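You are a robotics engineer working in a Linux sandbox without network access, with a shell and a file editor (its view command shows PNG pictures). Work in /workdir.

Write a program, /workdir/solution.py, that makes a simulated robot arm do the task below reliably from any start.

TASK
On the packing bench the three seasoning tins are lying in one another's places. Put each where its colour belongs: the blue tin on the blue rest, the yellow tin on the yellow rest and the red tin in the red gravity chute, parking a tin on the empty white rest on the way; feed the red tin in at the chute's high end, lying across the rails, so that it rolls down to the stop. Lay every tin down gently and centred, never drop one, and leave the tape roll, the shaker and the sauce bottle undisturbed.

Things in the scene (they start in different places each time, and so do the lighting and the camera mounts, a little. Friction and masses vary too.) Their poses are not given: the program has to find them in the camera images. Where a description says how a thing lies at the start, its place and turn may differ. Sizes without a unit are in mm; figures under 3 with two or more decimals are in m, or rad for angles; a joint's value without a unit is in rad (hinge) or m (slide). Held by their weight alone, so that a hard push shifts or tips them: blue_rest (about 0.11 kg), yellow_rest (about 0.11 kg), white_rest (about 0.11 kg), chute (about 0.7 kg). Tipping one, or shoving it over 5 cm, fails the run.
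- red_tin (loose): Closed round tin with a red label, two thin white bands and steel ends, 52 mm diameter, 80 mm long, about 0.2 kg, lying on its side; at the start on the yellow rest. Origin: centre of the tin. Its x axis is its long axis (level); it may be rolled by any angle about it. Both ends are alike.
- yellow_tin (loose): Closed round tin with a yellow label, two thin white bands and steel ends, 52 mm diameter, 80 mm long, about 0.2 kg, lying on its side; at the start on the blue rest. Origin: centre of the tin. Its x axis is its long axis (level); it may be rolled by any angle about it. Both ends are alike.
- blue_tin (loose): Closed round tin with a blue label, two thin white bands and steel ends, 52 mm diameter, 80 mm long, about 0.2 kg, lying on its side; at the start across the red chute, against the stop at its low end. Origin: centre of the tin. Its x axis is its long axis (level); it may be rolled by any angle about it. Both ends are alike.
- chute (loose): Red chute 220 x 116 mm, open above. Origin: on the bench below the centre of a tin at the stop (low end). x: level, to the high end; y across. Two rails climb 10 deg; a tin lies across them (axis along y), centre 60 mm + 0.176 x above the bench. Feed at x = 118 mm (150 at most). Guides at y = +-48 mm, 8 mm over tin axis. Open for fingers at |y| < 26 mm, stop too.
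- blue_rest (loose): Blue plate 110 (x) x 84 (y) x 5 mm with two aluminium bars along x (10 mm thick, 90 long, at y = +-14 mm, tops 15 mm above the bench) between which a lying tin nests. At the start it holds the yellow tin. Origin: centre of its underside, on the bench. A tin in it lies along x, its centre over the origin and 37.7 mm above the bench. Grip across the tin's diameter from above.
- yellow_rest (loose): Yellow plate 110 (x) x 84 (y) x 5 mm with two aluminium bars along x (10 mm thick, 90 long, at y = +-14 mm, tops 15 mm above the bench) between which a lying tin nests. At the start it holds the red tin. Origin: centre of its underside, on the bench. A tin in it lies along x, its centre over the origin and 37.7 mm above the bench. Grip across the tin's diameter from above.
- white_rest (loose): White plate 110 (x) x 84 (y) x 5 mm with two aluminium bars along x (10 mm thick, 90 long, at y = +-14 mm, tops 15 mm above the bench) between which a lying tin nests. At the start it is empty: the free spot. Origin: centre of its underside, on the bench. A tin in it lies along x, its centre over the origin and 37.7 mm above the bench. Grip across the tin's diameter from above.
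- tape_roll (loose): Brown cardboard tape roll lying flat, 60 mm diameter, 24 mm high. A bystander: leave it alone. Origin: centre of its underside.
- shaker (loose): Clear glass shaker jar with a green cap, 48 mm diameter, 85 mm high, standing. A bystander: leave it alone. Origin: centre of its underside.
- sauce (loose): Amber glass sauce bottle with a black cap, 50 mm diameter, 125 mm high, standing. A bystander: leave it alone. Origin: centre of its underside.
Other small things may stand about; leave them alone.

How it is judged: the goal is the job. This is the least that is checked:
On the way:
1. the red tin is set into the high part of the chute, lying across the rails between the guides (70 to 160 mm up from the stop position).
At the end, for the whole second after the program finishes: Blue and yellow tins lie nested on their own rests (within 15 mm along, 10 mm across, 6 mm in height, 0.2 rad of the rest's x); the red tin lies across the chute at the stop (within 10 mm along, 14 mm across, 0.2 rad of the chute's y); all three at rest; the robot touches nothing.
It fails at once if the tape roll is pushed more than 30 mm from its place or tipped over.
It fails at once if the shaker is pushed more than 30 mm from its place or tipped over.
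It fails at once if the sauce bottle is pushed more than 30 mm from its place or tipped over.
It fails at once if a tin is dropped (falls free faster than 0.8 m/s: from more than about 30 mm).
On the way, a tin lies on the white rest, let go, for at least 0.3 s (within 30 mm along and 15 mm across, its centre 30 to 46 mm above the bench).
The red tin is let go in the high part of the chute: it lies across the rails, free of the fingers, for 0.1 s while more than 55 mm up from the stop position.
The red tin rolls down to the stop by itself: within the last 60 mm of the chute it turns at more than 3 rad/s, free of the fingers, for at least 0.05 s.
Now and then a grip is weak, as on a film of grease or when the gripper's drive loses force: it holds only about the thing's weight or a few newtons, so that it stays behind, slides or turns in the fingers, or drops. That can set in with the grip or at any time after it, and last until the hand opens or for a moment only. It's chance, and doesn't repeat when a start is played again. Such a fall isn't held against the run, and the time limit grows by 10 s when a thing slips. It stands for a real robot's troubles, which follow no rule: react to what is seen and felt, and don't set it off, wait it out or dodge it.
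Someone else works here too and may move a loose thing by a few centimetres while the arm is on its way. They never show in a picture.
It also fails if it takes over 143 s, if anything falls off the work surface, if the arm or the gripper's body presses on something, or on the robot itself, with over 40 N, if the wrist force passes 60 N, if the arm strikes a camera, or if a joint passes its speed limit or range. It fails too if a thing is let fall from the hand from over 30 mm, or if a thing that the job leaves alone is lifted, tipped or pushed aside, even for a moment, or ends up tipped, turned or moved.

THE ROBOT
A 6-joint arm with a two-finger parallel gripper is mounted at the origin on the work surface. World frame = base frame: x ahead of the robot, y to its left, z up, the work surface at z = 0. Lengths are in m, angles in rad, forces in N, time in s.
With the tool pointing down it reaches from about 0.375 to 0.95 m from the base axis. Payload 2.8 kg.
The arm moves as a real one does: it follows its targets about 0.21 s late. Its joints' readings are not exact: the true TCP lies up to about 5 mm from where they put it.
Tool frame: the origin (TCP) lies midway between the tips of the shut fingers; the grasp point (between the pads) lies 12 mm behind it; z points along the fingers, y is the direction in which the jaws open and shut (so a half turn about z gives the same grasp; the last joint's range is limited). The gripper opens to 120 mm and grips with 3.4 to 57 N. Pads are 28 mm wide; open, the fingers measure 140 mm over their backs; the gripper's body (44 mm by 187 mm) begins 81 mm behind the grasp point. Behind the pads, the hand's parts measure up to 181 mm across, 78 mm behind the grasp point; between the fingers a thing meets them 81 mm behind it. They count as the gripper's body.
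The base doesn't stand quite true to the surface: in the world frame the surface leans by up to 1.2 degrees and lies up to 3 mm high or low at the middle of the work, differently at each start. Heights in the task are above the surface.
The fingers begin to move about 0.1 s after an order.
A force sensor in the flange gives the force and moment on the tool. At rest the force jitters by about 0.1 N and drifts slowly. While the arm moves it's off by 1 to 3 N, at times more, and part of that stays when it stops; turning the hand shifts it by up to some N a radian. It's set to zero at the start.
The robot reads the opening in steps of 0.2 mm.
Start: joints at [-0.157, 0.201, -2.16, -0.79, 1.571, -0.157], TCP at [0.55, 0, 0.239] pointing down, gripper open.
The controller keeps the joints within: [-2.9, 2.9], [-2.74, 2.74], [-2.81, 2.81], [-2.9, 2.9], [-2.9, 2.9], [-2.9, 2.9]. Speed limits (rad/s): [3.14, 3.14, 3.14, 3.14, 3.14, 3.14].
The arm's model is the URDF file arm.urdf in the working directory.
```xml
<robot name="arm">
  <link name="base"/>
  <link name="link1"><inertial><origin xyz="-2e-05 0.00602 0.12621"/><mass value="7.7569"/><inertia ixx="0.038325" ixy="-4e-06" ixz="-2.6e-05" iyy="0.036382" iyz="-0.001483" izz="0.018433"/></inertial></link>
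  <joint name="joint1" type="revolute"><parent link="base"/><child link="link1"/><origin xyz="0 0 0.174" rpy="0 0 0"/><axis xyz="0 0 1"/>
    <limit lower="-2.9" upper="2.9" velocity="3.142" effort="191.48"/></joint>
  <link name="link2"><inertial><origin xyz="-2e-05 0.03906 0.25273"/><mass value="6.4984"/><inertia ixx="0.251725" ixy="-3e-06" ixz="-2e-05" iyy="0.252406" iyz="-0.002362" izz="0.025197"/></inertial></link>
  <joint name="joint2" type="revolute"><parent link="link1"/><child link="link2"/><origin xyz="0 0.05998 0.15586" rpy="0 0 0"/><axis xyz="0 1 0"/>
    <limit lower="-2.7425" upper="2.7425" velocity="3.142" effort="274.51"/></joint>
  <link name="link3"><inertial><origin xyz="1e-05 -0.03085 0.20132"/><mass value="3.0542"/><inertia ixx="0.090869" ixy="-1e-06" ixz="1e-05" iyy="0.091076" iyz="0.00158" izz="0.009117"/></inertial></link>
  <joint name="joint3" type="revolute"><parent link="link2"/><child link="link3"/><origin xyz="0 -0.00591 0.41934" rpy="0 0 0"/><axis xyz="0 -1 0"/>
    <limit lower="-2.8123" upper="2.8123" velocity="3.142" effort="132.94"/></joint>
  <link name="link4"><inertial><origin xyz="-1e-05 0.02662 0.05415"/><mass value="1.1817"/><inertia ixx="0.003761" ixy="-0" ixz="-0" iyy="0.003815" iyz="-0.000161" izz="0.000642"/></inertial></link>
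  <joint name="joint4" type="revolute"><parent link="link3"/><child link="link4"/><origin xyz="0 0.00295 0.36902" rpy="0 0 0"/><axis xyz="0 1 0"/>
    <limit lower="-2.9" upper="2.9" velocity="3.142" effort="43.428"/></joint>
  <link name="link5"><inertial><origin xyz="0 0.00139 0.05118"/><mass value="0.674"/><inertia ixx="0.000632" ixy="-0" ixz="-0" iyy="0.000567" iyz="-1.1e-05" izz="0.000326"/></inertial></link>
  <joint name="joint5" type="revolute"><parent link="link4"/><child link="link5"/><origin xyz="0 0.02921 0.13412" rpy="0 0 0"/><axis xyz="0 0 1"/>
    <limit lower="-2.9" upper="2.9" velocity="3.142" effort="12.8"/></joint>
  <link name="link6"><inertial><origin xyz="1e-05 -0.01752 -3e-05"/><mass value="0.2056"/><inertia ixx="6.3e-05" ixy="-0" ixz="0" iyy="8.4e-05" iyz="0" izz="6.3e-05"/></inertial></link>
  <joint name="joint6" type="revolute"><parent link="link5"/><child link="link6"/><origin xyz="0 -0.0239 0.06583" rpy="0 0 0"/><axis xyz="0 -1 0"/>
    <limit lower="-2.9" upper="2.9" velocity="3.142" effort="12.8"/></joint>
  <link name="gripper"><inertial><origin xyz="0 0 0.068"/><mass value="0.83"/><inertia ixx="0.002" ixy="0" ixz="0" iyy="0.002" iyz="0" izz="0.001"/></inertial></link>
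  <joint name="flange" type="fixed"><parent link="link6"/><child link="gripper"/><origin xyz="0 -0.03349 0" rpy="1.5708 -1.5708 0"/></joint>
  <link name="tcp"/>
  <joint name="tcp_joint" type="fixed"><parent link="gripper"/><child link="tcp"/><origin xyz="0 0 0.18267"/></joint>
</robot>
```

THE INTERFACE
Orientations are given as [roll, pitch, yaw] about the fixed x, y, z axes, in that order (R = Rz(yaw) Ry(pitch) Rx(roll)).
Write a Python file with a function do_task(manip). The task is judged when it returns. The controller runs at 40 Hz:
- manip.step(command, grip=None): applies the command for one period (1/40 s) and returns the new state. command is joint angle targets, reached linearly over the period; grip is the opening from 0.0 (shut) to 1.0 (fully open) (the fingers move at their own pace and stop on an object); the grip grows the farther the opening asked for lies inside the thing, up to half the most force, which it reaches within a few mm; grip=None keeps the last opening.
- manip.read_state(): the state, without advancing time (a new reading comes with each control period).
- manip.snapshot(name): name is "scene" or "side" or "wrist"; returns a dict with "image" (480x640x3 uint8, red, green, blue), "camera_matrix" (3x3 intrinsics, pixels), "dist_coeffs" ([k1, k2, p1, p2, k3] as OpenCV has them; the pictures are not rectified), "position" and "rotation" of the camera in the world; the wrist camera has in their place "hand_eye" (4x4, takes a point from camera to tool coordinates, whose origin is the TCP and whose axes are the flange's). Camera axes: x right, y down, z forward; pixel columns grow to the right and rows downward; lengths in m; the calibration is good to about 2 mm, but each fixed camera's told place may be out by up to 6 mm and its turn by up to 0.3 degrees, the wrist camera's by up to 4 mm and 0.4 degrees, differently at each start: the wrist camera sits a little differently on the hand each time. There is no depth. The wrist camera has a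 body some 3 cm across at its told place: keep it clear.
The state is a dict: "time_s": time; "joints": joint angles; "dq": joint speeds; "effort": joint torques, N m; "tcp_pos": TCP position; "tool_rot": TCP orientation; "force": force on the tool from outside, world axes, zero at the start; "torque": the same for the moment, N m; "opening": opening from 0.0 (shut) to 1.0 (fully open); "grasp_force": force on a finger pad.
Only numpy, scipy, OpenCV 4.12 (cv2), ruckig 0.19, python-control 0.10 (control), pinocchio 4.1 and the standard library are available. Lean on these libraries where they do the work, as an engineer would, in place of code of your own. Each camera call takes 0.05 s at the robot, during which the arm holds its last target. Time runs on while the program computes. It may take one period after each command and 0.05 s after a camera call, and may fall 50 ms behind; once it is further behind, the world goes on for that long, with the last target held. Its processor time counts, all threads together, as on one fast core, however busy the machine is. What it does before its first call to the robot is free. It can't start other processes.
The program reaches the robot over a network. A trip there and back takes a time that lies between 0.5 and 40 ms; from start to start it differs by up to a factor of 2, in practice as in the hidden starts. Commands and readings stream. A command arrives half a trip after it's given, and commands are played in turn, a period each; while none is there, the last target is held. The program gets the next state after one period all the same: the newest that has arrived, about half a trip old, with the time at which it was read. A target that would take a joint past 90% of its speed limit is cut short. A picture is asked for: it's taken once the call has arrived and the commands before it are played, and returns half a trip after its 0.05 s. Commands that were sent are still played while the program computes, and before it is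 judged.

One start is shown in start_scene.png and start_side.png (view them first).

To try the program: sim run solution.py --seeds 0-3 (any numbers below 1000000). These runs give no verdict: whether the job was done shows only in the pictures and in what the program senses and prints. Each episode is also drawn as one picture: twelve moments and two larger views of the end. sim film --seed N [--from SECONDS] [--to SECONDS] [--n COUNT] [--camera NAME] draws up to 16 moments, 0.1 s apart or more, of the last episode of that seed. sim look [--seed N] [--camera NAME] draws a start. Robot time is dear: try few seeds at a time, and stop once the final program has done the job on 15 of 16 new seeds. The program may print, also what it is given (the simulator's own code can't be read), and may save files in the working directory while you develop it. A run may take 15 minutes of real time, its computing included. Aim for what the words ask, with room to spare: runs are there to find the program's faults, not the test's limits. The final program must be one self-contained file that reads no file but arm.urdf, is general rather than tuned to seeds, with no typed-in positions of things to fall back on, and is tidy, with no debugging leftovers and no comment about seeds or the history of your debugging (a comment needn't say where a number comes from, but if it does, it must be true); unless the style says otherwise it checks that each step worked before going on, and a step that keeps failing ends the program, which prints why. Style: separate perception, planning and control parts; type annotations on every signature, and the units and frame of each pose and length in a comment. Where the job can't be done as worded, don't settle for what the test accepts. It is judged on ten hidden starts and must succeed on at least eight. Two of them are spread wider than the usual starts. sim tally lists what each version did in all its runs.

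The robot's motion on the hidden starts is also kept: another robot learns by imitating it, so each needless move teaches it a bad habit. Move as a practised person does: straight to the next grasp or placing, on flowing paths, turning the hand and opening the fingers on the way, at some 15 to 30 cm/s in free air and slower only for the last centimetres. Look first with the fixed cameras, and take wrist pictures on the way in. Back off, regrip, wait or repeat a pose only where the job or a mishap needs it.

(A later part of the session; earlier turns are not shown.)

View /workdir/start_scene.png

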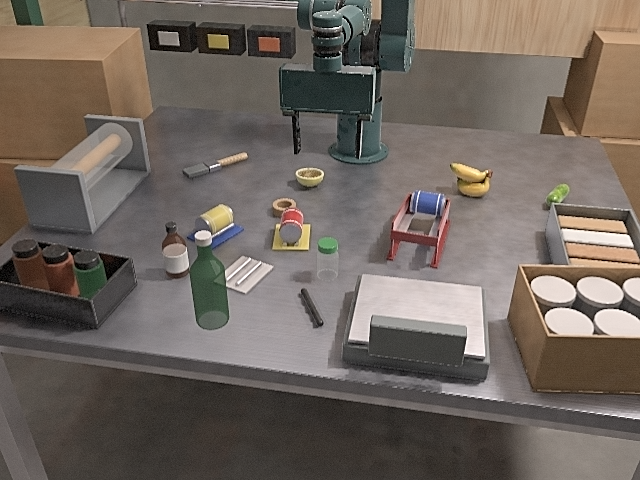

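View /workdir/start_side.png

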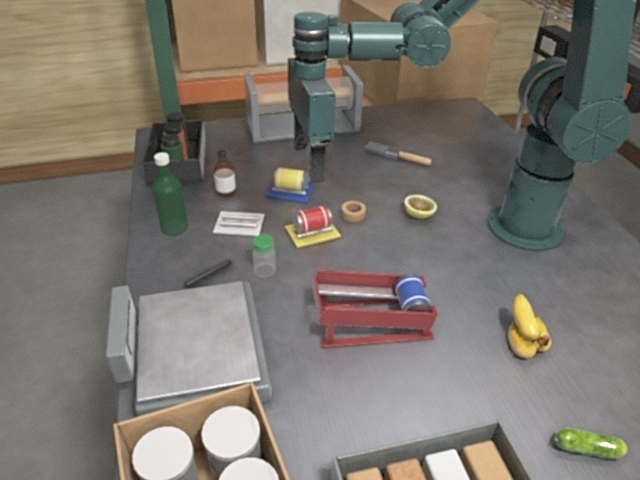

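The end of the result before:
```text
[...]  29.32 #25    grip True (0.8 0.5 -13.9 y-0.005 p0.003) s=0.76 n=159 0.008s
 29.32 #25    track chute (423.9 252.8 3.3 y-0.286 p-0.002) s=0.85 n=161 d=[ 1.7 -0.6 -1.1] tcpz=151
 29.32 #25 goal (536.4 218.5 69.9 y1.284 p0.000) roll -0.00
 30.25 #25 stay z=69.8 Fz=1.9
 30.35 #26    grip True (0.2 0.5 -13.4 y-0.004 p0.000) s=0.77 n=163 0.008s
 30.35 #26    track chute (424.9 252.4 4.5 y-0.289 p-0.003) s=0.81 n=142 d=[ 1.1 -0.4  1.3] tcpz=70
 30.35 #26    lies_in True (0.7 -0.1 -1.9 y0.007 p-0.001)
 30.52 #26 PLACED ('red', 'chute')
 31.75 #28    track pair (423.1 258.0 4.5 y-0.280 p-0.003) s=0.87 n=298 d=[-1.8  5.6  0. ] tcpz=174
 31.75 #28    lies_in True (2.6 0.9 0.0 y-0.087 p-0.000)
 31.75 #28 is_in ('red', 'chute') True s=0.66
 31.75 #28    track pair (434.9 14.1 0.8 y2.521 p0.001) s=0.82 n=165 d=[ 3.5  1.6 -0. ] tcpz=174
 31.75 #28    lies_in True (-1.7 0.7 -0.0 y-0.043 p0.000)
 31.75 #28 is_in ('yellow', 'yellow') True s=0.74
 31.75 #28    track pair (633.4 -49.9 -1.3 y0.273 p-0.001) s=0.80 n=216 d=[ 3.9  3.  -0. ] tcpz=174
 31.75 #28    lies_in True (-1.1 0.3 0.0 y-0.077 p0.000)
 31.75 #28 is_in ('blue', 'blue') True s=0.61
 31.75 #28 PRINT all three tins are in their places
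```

```bash
cd /workdir; cat > show.py <<'E'
from dev import *
L=pickle.load(open(f'data/r{sys.argv[1]}.pkl','rb'));O=[]
for i in map(int,sys.argv[2].split(',')):
    s=L['shots'][i];v=View(s['shot'],s['pose'],(hand_body(round(s['gap']*1e3)),s['tool']))
    v.img=cv2.undistort(s['shot']['image'],s['shot']['camera_matrix'],s['shot']['dist_coeffs'])[:,:,::-1].copy()
    th=[(HOLDERS[k],p) for k,p in s.get('holders',{}).items()]+[(TINS[k],p) for k,p in s.get('tins',{}).items()]
    im=draw(v,th,1);cv2.putText(im,f"#{i} t={s['t']:.1f}",(5,20),0,.7,(255,255,255),2);O.append(im)
cv2.imwrite('pics/a.png',mosaic(O,min(3,len(O))))
E
python3 show.py 0 4,5,6,14,16,19,20,25,26; python3 - <<'E'
import pickle,numpy as np
np.set_printoptions(precision=1,suppress=True)
L=pickle.load(open('data/r0.pkl','rb'))
for q,g,s in L['steps']:
    t=s['time_s']
    if 14.9<t<16.6 or 29.7<t<31: print(round(t,3),s['tcp_pos']*1e3,s['force'],round(g*120,1),round(s['opening']*120,1),round(s['grasp_force'],1))
E
```

View /workdir/pics/a.png

View /workdir/pics/film_12_0.png

```text
15.008 [439.8  11.5 111.3] [ 3. -2. -2.] 42.0 51.4 28.5
15.033 [439.2  11.4 105.6] [ 3.2 -2.3 -2.5] 42.0 51.4 28.5
15.058 [438.3  11.5 100.6] [ 2.4 -1.4 -2.3] 42.0 51.4 28.5
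15.083 [437.7  11.7  96.4] [ 1.8 -0.3 -2.7] 42.0 51.4 28.5
15.108 [437.5  11.9  93. ] [ 2.5 -0.3 -1.7] 42.0 51.4 28.5
15.133 [437.5  11.8  90.1] [ 1.7 -0.9 -2.3] 42.0 51.4 28.5
15.158 [437.5  11.7  87.6] [ 2.4 -1.5 -2.4] 42.0 51.4 28.5
15.183 [437.5  11.7  85.5] [ 3.2 -0.9 -1.9] 42.0 51.4 28.5
15.208 [437.5  11.9  83.8] [ 2.8 -1.6 -1.5] 42.0 51.4 28.5
15.233 [437.6  11.9  82.3] [ 3.6 -1.3 -2. ] 42.0 51.4 28.5
15.258 [437.8  11.8  80.9] [ 2.8 -1.8 -1.7] 42.0 51.4 28.5
15.283 [438.1  11.7  79.6] [ 3.5 -1.5 -1.3] 42.0 51.4 28.5
15.308 [438.3  11.7  78.2] [ 2.8 -1.6 -1.3] 42.0 51.4 28.5
15.333 [438.4  11.8  76.5] [ 2.8 -1.  -1.2] 42.0 51.4 28.5
15.358 [438.4  11.7  74.5] [ 3.7 -2.2 -1. ] 42.0 51.4 28.5
15.383 [438.2  11.7  72. ] [ 3.3 -2.5 -0.5] 42.0 51.4 28.5
15.408 [437.8  11.8  69.2] [ 3.5 -2.3  0.2] 42.0 51.4 28.5
15.433 [437.2  11.9  66.1] [ 3.8 -1.8 -1.2] 42.0 51.4 28.5
15.458 [436.5  12.   62.8] [ 3.7 -0.6 -0.3] 42.0 51.4 28.5
15.483 [435.8  12.1  59.4] [ 2.6 -1.5 -0.3] 42.0 51.4 28.5
15.508 [435.   12.3  56. ] [ 3.2 -1.9 -1.3] 42.0 51.4 28.5
15.533 [434.4  12.4  52.6] [ 2.3 -1.9 -1.9] 42.0 51.4 28.5
15.558 [434.   12.5  49.4] [ 3.1 -2.5 -1.7] 42.0 51.4 28.5
15.583 [433.9  12.5  46.5] [ 3.4 -2.4 -1.9] 42.0 51.4 28.5
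15.608 [433.8  12.4  43.8] [ 4.  -1.8 -1.7] 42.0 51.4 28.5
15.633 [433.6  12.4  41.5] [ 3.9 -1.8 -2.2] 42.0 51.4 28.5
15.658 [433.5  12.5  39.7] [ 4.4 -1.9 -3. ] 42.0 51.4 28.5
15.683 [433.4  12.5  38.2] [ 4.1 -1.3 -2.3] 42.0 51.4 28.5
15.708 [433.5  12.5  37.1] [ 4.  -1.2 -0.9] 42.0 51.4 28.5
15.733 [433.5  12.5  36.2] [ 4.1 -1.4 -1.2] 42.0 51.4 28.5
15.758 [433.5  12.5  35.4] [ 4.1 -1.4 -1.5] 42.0 51.4 28.5
15.783 [433.4  12.6  34.7] [ 3.7 -1.1 -1.6] 42.0 51.4 28.5
15.808 [433.3  12.6  34. ] [ 3.1 -1.7 -1.3] 42.0 51.4 28.5
15.833 [433.2  12.6  33.3] [ 3.2 -1.3 -1.2] 42.0 51.4 28.5
15.858 [433.1  12.6  32.6] [ 3.  -1.4 -1.5] 42.0 51.4 28.5
15.883 [433.   12.6  32. ] [ 3.5 -1.3 -1.5] 42.0 51.4 28.5
15.908 [432.9  12.6  31.4] [ 2.4 -0.9  0.8] 42.0 51.4 28.5
15.933 [433.1  12.4  31.2] [ 1.5 -1.8  5.4] 42.0 51.4 28.5
15.958 [433.5  12.3  31.1] [ 1.5 -1.9  6.5] 42.0 51.4 28.5
16.142 [434.4  11.9  30.6] [ 1.5 -2.7 10.3] 57.6 51.4 28.5
16.167 [434.4  12.   30.6] [ 1.4 -3.  10.8] 63.9 51.4 28.5
16.192 [434.4  12.   30.6] [ 1.9 -2.8 10.5] 70.1 51.4 28.5
16.217 [434.4  12.   30.6] [ 1.8 -2.9  8.6] 76.4 51.4 28.5
16.242 [434.4  12.   30.7] [ 2.3 -3.   6.3] 78.0 51.4 28.5
16.267 [434.2  12.5  30.4] [ 3.7 -1.7 -0.1] 78.0 53.2 0.0
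16.292 [433.6  12.6  30. ] [ 3.3 -1.9  0.4] 78.0 57.0 0.0
16.317 [433.2  12.7  29.8] [ 2.4 -1.  -0.4] 78.0 61.8 0.0
16.342 [433.2  12.5  29.9] [ 2.9 -2.3  0.2] 78.0 67.1 0.0
16.367 [433.4  12.5  30. ] [ 3.2 -2.1  0.4] 78.0 71.6 0.0
16.392 [433.4  12.6  30.2] [ 2.9 -1.9  0.5] 78.0 74.2 0.0
16.417 [433.2  12.6  30.3] [ 2.7 -2.   0.2] 78.0 75.7 0.0
16.442 [433.2  12.6  30.5] [ 2.5 -1.9 -0.4] 78.0 76.6 0.0
16.467 [433.2  12.5  30.9] [ 2.9 -1.6 -0.3] 78.0 77.2 0.0
16.492 [433.4  12.5  31.6] [ 3.3 -1.3 -0.7] 78.0 77.5 0.0
16.517 [433.5  12.3  32.6] [ 2.8 -0.9 -0.5] 78.0 77.7 0.0
16.542 [433.7  12.1  34.2] [ 3.2 -1.3 -1.2] 78.0 77.8 0.0
16.567 [433.8  11.9  36.3] [ 3.3 -1.4 -1. ] 78.0 78.0 0.0
16.592 [433.8  11.8  39. ] [ 2.5 -1.9 -1.6] 78.0 78.0 0.0
29.725 [539.6 218.9  95.4] [-7.2 -2.5 -2.7] 42.0 51.4 28.5
29.75 [539.5 218.9  92.2] [-7.  -1.7 -2. ] 42.0 51.4 28.5
29.775 [539.3 218.9  89. ] [-7.6 -1.7 -2.2] 42.0 51.4 28.5
29.8 [539.1 218.8  86.2] [-7.  -2.4 -3.1] 42.0 51.4 28.5
29.825 [538.9 218.7  83.7] [-6.6 -1.9 -2.8] 42.0 51.4 28.5
29.85 [538.7 218.7  81.6] [-6.4 -2.4 -3.9] 42.0 51.4 28.5
29.875 [538.7 218.7  80.1] [-6.9 -2.4 -3.6] 42.0 51.4 28.5
29.9 [538.7 218.8  78.9] [-6.5 -2.6 -3.7] 42.0 51.4 28.5
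29.925 [538.7 218.8  78. ] [-6.4 -2.8 -3. ] 42.0 51.4 28.5
29.95 [538.6 218.8  77.2] [-6.8 -2.8 -2.8] 42.0 51.4 28.5
29.975 [538.4 218.8  76.4] [-6.5 -2.2 -2.5] 42.0 51.4 28.5
30.0 [538.3 218.8  75.6] [-6.8 -2.9 -3. ] 42.0 51.4 28.5
30.025 [538.1 218.8  74.9] [-7.  -3.  -2.2] 42.0 51.4 28.5
30.05 [537.9 218.8  74.2] [-6.5 -3.1 -2.6] 42.0 51.4 28.5
30.075 [537.8 218.8  73.6] [-6.5 -3.4 -2.1] 42.0 51.4 28.5
30.1 [537.7 218.8  73. ] [-7.1 -3.5 -1.7] 42.0 51.4 28.5
30.125 [537.6 218.7  72.4] [-7.1 -2.8 -1.7] 42.0 51.4 28.5
30.15 [537.5 218.7  71.8] [-7.1 -3.2 -1.8] 42.0 51.4 28.5
30.175 [537.4 218.7  71.2] [-6.4 -3.  -1.7] 42.0 51.4 28.5
30.2 [537.3 218.7  70.7] [-6.9 -3.2 -2.4] 42.0 51.4 28.5
30.225 [537.2 218.7  70.1] [-7.5 -3.2 -0.7] 42.0 51.4 28.5
30.25 [537.3 218.7  69.8] [-9.  -3.9  1.9] 42.0 51.4 28.5
30.275 [537.6 218.9  69.8] [-8.9 -3.9  3.5] 42.0 51.4 28.5
30.375 [538.5 219.2  69.6] [-7.8 -3.3  5.6] 57.6 51.4 28.5
30.4 [538.5 219.2  69.6] [-7.6 -3.4  5.5] 63.9 51.4 28.5
30.425 [538.5 219.2  69.6] [-8.  -3.4  6.1] 70.1 51.4 28.5
30.45 [538.5 219.2  69.6] [-8.  -3.5  5.7] 76.4 51.4 28.5
30.475 [538.5 219.2  69.6] [-8.1 -3.5  5.8] 78.0 51.4 28.5
30.5 [538.2 218.8  69.2] [-6.1 -3.7 -0.2] 78.0 53.2 0.0
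30.525 [537.6 218.9  68.6] [-6.9 -3.   0.4] 78.0 57.0 0.0
30.55 [537.3 218.6  68.2] [-7.3 -4.4 -1. ] 78.0 61.8 0.0
30.575 [537.3 218.7  68.4] [-7.1 -3.7 -0.4] 78.0 67.1 0.0
30.6 [537.6 218.8  68.8] [-6.5 -3.5  0.8] 78.0 71.6 0.0
30.625 [537.8 218.9  68.9] [-6.8 -3.1  0.6] 78.0 74.2 0.0
30.65 [537.3 218.9  68.6] [-7.5 -2.4 -0.1] 78.0 75.7 0.5
30.675 [536.6 218.6  67.9] [-7.3 -3.8 -0.1] 78.0 76.6 0.2
30.7 [536.  218.5  67.6] [-7.4 -2.1 -0.9] 78.0 77.2 0.2
30.725 [535.5 218.1  67.8] [-7.5 -3.  -1.1] 78.0 77.5 0.1
30.75 [535.2 218.1  68.8] [-8.3 -2.4 -0.9] 78.0 77.7 0.2
30.775 [535.  218.1  70.3] [-7.4 -2.3 -1.2] 78.0 77.8 0.1
30.8 [534.9 218.2  72.5] [-7.5 -2.6 -1.5] 78.0 78.0 0.1
30.825 [534.8 218.1  75.3] [-7.2 -3.  -1.3] 78.0 78.0 0.1
30.85 [534.9 218.   78.9] [-7.2 -2.4 -1.6] 78.0 78.0 0.1
30.875 [535.2 218.1  83.2] [-7.6 -3.1 -0.9] 78.0 78.0 0.0
30.9 [535.4 218.2  88. ] [-6.6 -3.1 -0.9] 78.0 78.0 0.0
30.925 [535.4 218.2  93.3] [-6.4 -3.6 -0.2] 78.0 78.0 0.0
30.95 [535.2 218.1  98.8] [-7.2 -3.4  1.2] 78.0 78.0 0.0
30.975 [534.9 218.  104.5] [-7.1 -3.2  0.5] 78.0 78.0 0.0
```

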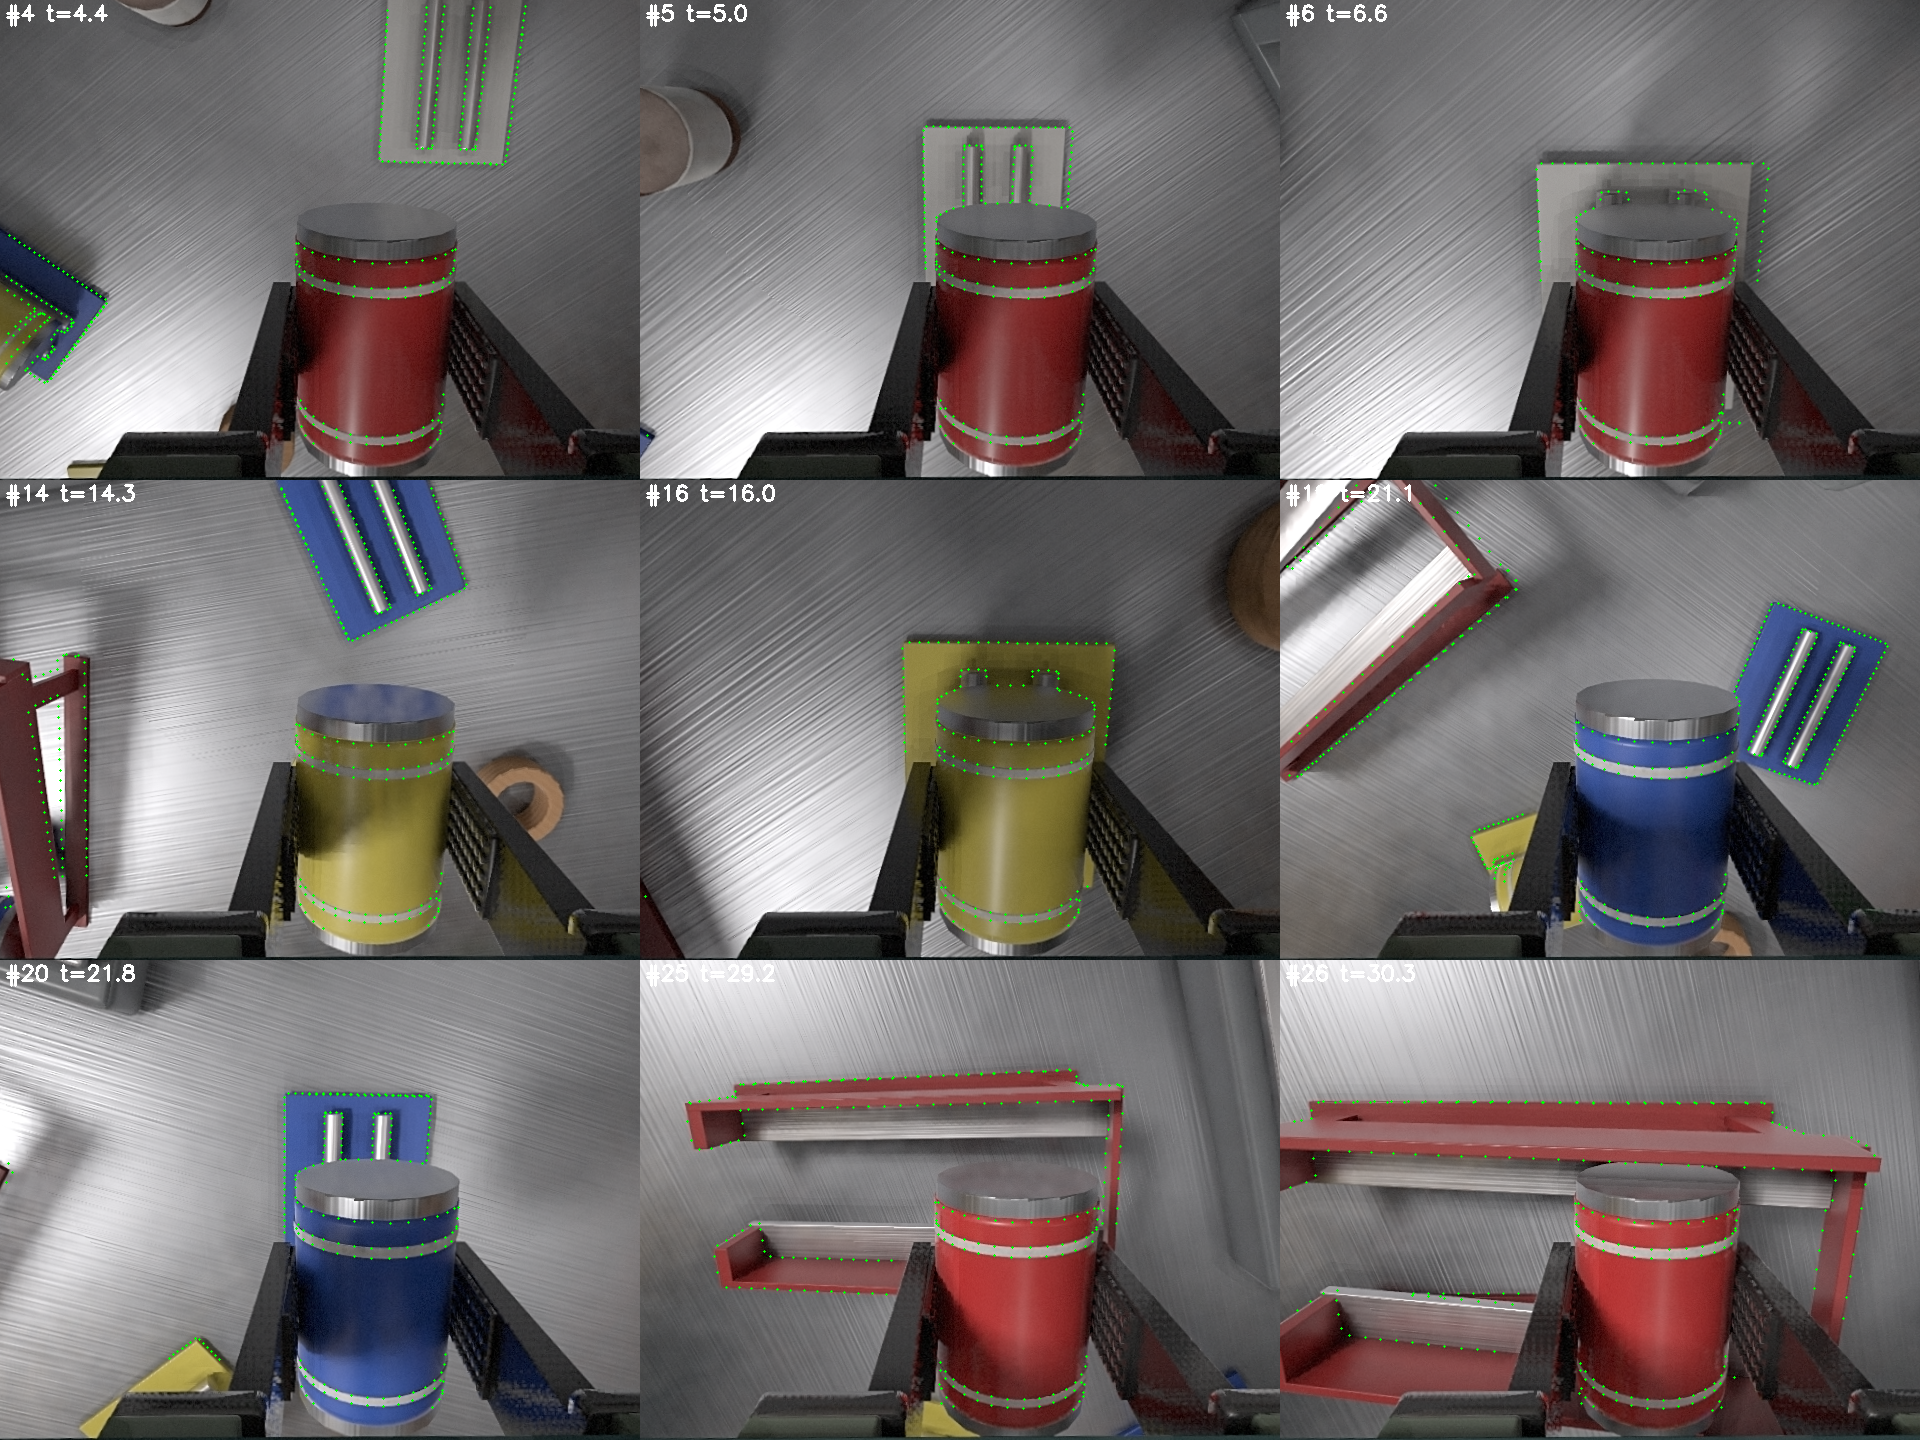

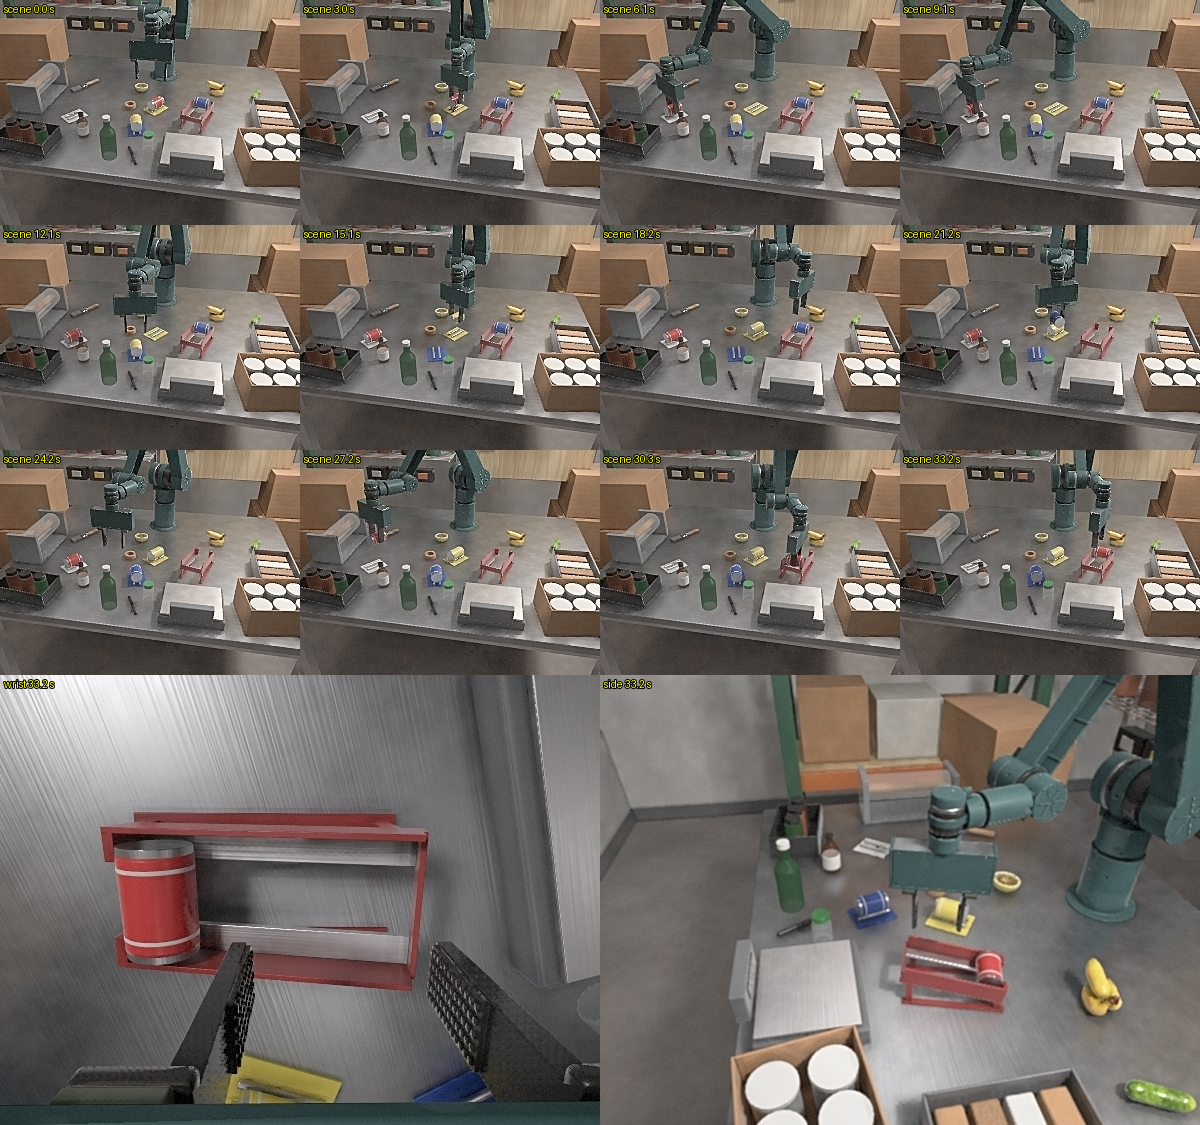

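```bash
cd /workdir; cat >> dev.py <<'E'
def logview(s):
    v=View(s['shot'],s['pose'],(hand_body(round(s['gap']*1e3)),s['tool']))
    v.img=cv2.undistort(s['shot']['image'],s['shot']['camera_matrix'],s['shot']['dist_coeffs'])[:,:,::-1].copy();return v
E
cat > t7.py <<'E'
from dev import *
np.set_printoptions(precision=2)
L=pickle.load(open('data/r0.pkl','rb'))
def tb(c,r,b0,b1,e):
    so=[cylinder((-b0,b0),0,0,r,c)]
    for s in(-1,1):
        for lo,hi,m in((b0,b1,BAND),(b1,e,c),(e,40,STEEL)): so.append(cylinder((s*lo,s*hi),0,0,r,m))
    return Body(so,.003)
P=np.array([26,23.5,26.5,34.])
for it in range(4):
  res={};sup=[]
  for i,t in [(3,'red'),(4,'red'),(5,'red'),(13,'yellow'),(14,'yellow'),(18,'blue'),(19,'blue'),(20,'blue'),(23,'red'),(24,'red')]:
    s=L['shots'][i];v=logview(s);B=tb(COLOURS[t],*P);o=[(HOLDERS[k],p) for k,p in s['holders'].items()]
    f=refine(v,B,s['tins'][t],o,LOOSE_FREEDOM,.002);e=visible_edges(v,B,f.pose,o);w=apply(f.pose,e.points);px=v.project(w);n=v.normals(w,e.tangents@f.pose[:3,:3].T)
    off,st=edge_offsets(v,e,px,n,4);sup.append(f.support)
    for p,tg,a,nn,pp,ww,ss in zip(e.points,e.tangents,off,n,px,w,st):
        if abs(tg[0])>.9: k='r' if abs(p[0])<P[3]/1e3 else 'rs';d=np.r_[0,p[1:]]/np.linalg.norm(p[1:])
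        else: k=round(abs(p[0])*1e3,1);d=np.array([np.sign(p[0]),0,0])
        g=(v.project(ww+1e-3*f.pose[:3,:3]@d)-pp)@nn
        if abs(g)>.8 and ss>.5: res.setdefault(k,[]).append(a/g)
  print(P,{k:(round(float(np.median(x)),2),len(x)) for k,x in res.items()},np.array(sup))
  P[2]+=np.median(res[round(P[2],1)]);P[3]+=np.median(res[round(P[3],1)]);P[1]+=np.median(res[round(P[1],1)]);P=P.round(1)
E
python3 t7.py
```

```text
[26.  23.5 26.5 34. ] {np.float64(23.5): (-0.17, 800), np.float64(26.5): (0.01, 806), np.float64(34.0): (0.53, 694), np.float64(40.0): (-0.0, 59), 'r': (0.02, 205), 'rs': (-0.1, 29)} [0.92 0.78 0.8  0.91 0.72 0.87 0.74 0.75 0.9  0.8 ]
[26.  23.3 26.5 34.5] {np.float64(23.3): (-0.03, 794), np.float64(26.5): (-0.07, 806), np.float64(34.5): (0.06, 684), np.float64(40.0): (-0.02, 57), 'r': (0.05, 205), 'rs': (-0.16, 31)} [0.94 0.89 0.91 0.91 0.81 0.88 0.82 0.81 0.93 0.92]
[26.  23.3 26.4 34.6] {np.float64(23.3): (-0.03, 800), np.float64(26.4): (0.02, 806), np.float64(34.6): (-0.04, 678), np.float64(40.0): (0.0, 58), 'r': (0.05, 205), 'rs': (-0.16, 32)} [0.94 0.88 0.89 0.91 0.84 0.88 0.83 0.8  0.92 0.92]
[26.  23.3 26.4 34.6] {np.float64(23.3): (-0.03, 800), np.float64(26.4): (0.02, 806), np.float64(34.6): (-0.04, 678), np.float64(40.0): (0.0, 58), 'r': (0.05, 205), 'rs': (-0.16, 32)} [0.94 0.88 0.89 0.91 0.84 0.88 0.83 0.8  0.92 0.92]
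```

```bash
cd /workdir; cat > ed.py <<'E'
def edit(p,*pairs):
    s=open('/workdir/src/'+p).read()
    for a,b in zip(pairs[::2],pairs[1::2]):
        assert s.count(a)==1,(p,s.count(a),a)
        s=s.replace(a,b)
    open('/workdir/src/'+p,'w').write(s)
E
python3 - <<'E'
from ed import edit
edit('0_head.py','(-23.5, 23.5)','(-23.4, 23.4)','((23.5, 26.5, BAND), (26.5, 34, colour), (34, 40, STEEL))','((23.4, 26.5, BAND), (26.5, 34.5, colour), (34.5, 40, STEEL))')
edit('1_vision.py',
'# unit change of hue along the normal; zero for white on grey','# unit change along the normal: of hue, or else of brightness',
'''        expected = (self.changes / COLOUR_STEP).astype(np.float32)
        strength = sum(change[..., i] * expected[:, i] for i in range(2))
        grey = ~self.changes.any(1)
        if grey.any():
            strength[:, grey] = np.abs(change[:, grey, 2]) / GREY_STEP
        return strength''','''        expected = (self.changes / (COLOUR_STEP, COLOUR_STEP, GREY_STEP)).astype(np.float32)
        strength = sum(change[..., i] * expected[:, i] for i in range(3))
        grey = self.changes[:, 2] != 0
        if grey.any():    # in glare the bench outshines the white plate: this counts, but less
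            strength[:, grey] = np.maximum(strength[:, grey], 0.8 * np.tanh(-strength[:, grey]))
        return strength''',
'''    changes = HUES[ahead] - HUES[behind]
    size = np.linalg.norm(changes, axis=1, keepdims=True)
    grey = (ahead == WHITE) != (behind == WHITE)
    keep = ((size[:, 0] > 0) | grey) & (ahead != HAND) & (behind != HAND)''','''    hues = HUES[ahead] - HUES[behind]
    changes = np.c_[hues, ((ahead == WHITE) * 1.0 - (behind == WHITE)) * ~hues.any(1)]
    size = np.linalg.norm(changes, axis=1, keepdims=True)
    keep = (size[:, 0] > 0) & (ahead != HAND) & (behind != HAND)''',
'''    agrees = (np.abs(offsets - jacobian @ step) < 1.5) & (strength > 0.3)
    return Fit(pose, float(agrees @ edges.shares()), len(agrees))''','''    tolerance = max(1.5, 0.0007 / view.pixel_size(pose[:3, 3]))    # px
    agrees = (np.abs(offsets - jacobian @ step) < tolerance) & (strength > 0.3)
    support = float(agrees @ edges.shares()) * min(1.0, 2 * colour_match(view, body, pose, others))
    return Fit(pose, support, len(agrees))''',
'''def refine(''','''def colour_share(features: Array, colour: int) -> Array:
    """How surely each feature vector shows this colour, from 0 to 1."""
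    a, b = HUES[colour] / np.linalg.norm(HUES[colour])
    along = features[..., 0] * a + features[..., 1] * b
    aside = np.abs(features[..., 0] * b - features[..., 1] * a)
    return np.clip((along - 1.5 * aside - 0.06) / 0.12, 0, 1)


def colour_match(view: View, body: Body, pose: Array, others: Sequence[Placed]) -> float:
    """Share of a tin's unhidden label that shows its colour; 1 for any other body."""
    label = body.solids[0]
    if not label.is_round:
        return 1.0
    pixels = view.project(apply(pose, grid(span(0.016, 0.008), span(0.012, 0.012), span(0.012, 0.012))))
    shown = view.contains(pixels) & (view.cast(pixels, [(body, pose), *others])[1] == label.material)
    return float(colour_share(view.sample(pixels[None])[0], label.material) @ shown / max(1, shown.sum()))


def refine(''')
s=open('src/2_survey.py').read();a=s.index('def colour_share');b=s.index('def colour_map');open('src/2_survey.py','w').write(s[:a]+s[b:])
edit('3_world.py','if fit.support < 0.75:','if fit.support < 0.72:','lies_in(top.pose, under.pose @ seat, 1.5)','lies_in(top.pose, under.pose @ seat, 1.5)')
edit('5_control.py','self._request.max_jerk = [7.0 * a for a in acceleration]','self._request.max_jerk = [8.0 * a for a in acceleration]',
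'self.height = Glide([start[2, 3]], [1.2])                   # TCP z, m, world','self.height = Glide([start[2, 3]], [LIFT_ACCELERATION])     # TCP z, m, world',
'self.height = Glide([z], [1.2])','self.height = Glide([z], [LIFT_ACCELERATION])',
'(1.0, 1.0, 5.0, 2.5, 2.5)','LEVEL_ACCELERATION',
'TOUCH_SPEED = 0.018 ','''SINK_SPEED = 0.18        # m/s down towards a tin or a seat
LEVEL_ACCELERATION = (1.0, 1.0, 5.0, 2.5, 2.5)    # m/s^2 for x, y; rad/s^2 for yaw, pitch, roll
LIFT_ACCELERATION = 1.6  # m/s^2
TOUCH_SPEED = 0.018 ''',
'speed: float = 0.25) -> None:','speed: float = 1.0) -> None:')
edit('6_job.py','LAST_LOOK = 0.078','LAST_LOOK = 0.092','0.004, -0.012','0.004, -0.015',
'arm.level.time_left < 0.5)','arm.level.time_left < 0.55)',
'''        arm.run_until(lambda: arm.level.time_left < 0.4)
        arm.go_to_height(goal[2, 3] + CLEAR)
''','''        fall_time = (arm.z - goal[2, 3] - LAST_LOOK) / SINK_SPEED
        arm.run_until(lambda: arm.level.time_left < 0.2 + max(0.0, fall_time))
        arm.go_to_height(goal[2, 3] + CLEAR, SINK_SPEED)
''',
'''                arm.go_to_height(self.clear_z)
''','''                arm.go_to_height(self.clear_z, SINK_SPEED)
''','arm.go_to_height(z, 0.13, end_velocity)','arm.go_to_height(z, 0.14, end_velocity)',
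'''arm.stay_at_height(arm.state["tcp_pos"][2])
''','''arm.stay_at_height(arm.state["tcp_pos"][2] + 0.0006)
''',
'''        arm.set_gap(OPEN_GAP)
        if not arm.run_until(lambda: arm.gap > 2 * TIN_RADIUS + 0.002, 1.0):''','''        arm.set_gap(FEED_GAP if holder == "chute" else OPEN_GAP)
        if not arm.run_until(lambda: arm.gap > 2 * TIN_RADIUS, 1.0):''',
'FIRM_GRIP = 8.0 ','FEED_GAP = 0.086         # m, leaves the tin room to start rolling in the chute\nFIRM_GRIP = 8.0 ')
E
cat > t8.py <<'E'
from dev import *
np.set_printoptions(precision=1)
L=pickle.load(open('data/r0.pkl','rb'))
for i in (4,5,6,10,11,22,23):
    s=L['shots'][i];v=logview(s);p=L['shots'][1]['holders']['white']
    print(i,fmt(track(v,HOLDERS['white'],p,[(TINS[k],p) for k,p in s['tins'].items()],HOLDER_FREEDOM)))
E
python3 t8.py; python3 t5.py; python3 t1.py | grep white
```

```text
4 [ 573.6 -389.5    1.3] 2.492 s=0.80 n=232
5 [ 573.  -389.4   -7.5] 2.489 s=0.94 n=157
6 [ 573.  -390.    -4.8] 2.490 s=0.94 n=107
10 [ 573.3 -389.5   -6.7] 2.490 s=0.91 n=140
11 [ 574.4 -390.8   -4.9] 2.491 s=0.92 n=106
22 [ 574.  -390.9   -4.5] 2.489 s=0.99 n=172
23 [ 574.6 -390.3   -5. ] 2.489 s=0.99 n=181
0 [ 0.712 -0.288  0.   ] [True, True, True] [False, False, False]
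1 [ 0.716 -0.344  0.   ] [True, True, True] [False, False, False]
2 [ 0.708 -0.348  0.   ] [True, True, True] [False, False, False]
3 [ 0.66 -0.42  0.  ] [True, True, True] [False, False, False]
4 [ 0.688 -0.356  0.   ] [True, True, True] [False, False, False]
5 [ 0.676 -0.388  0.   ] [True, True, True] [False, False, False]
6 [ 0.7   -0.304  0.   ] [True, True, True] [False, False, False]
7 None [True, True, True] [False, False, False]
8 [ 0.676 -0.348  0.   ] [True, False, True] [False, False, False]
9 [ 0.72  -0.344  0.   ] [True, True, True] [False, False, False]
   white [ 576.5 -384.3   -0.3] 2.504 s=0.94 n=280 | wrist  0.002
   white [ 682.5 -117.9   -2.6] 0.236 s=0.93 n=288 | wrist [ 676.9 -114.    -5.7] 0.240 s=0.97 n=175 0.012
   white [500.4  18.5  -0.1] 0.250 s=0.98 n=284 | wrist [489.3   9.1  -3.4] 0.246 s=0.92 n=300 0.012
   white [502.9 109.2  -2.4] 1.005 s=0.97 n=288 | wrist [499.  109.   -4.1] 1.000 s=0.98 n=283 0.012
   white [581.9 -63.    3. ] -0.032 s=0.86 n=306 | wrist [583.5 -64.9  -4.3] -0.041 s=0.96 n=301 0.012
   white [ 487.7 -259.8   -3.7] 0.493 s=0.98 n=223 | wrist [ 487.2 -257.6   -6.5] 0.488 s=0.87 n=125 0.011
   white [559.5 -18.1  -1. ] 0.319 s=0.85 n=288 | wrist [556.6 -18.3   0.3] 0.318 s=0.78 n=307 0.012
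   white [521.3  44.8   2.7] 0.000 s=0.96 n=284 | wrist [518.9  38.7  -0.2] -0.003 s=0.98 n=301 0.012
   white [549.7 -18.5  -1.9] 2.750 s=0.83 n=275 | wrist [544.7 -17.1  -3. ] 2.735 s=0.98 n=306 0.013
   white [ 495.  -276.3   -1. ] 0.529 s=0.97 n=282 | wrist [ 487.8 -287.2   -0.4] 0.506 s=1.00 n=71 0.011
```

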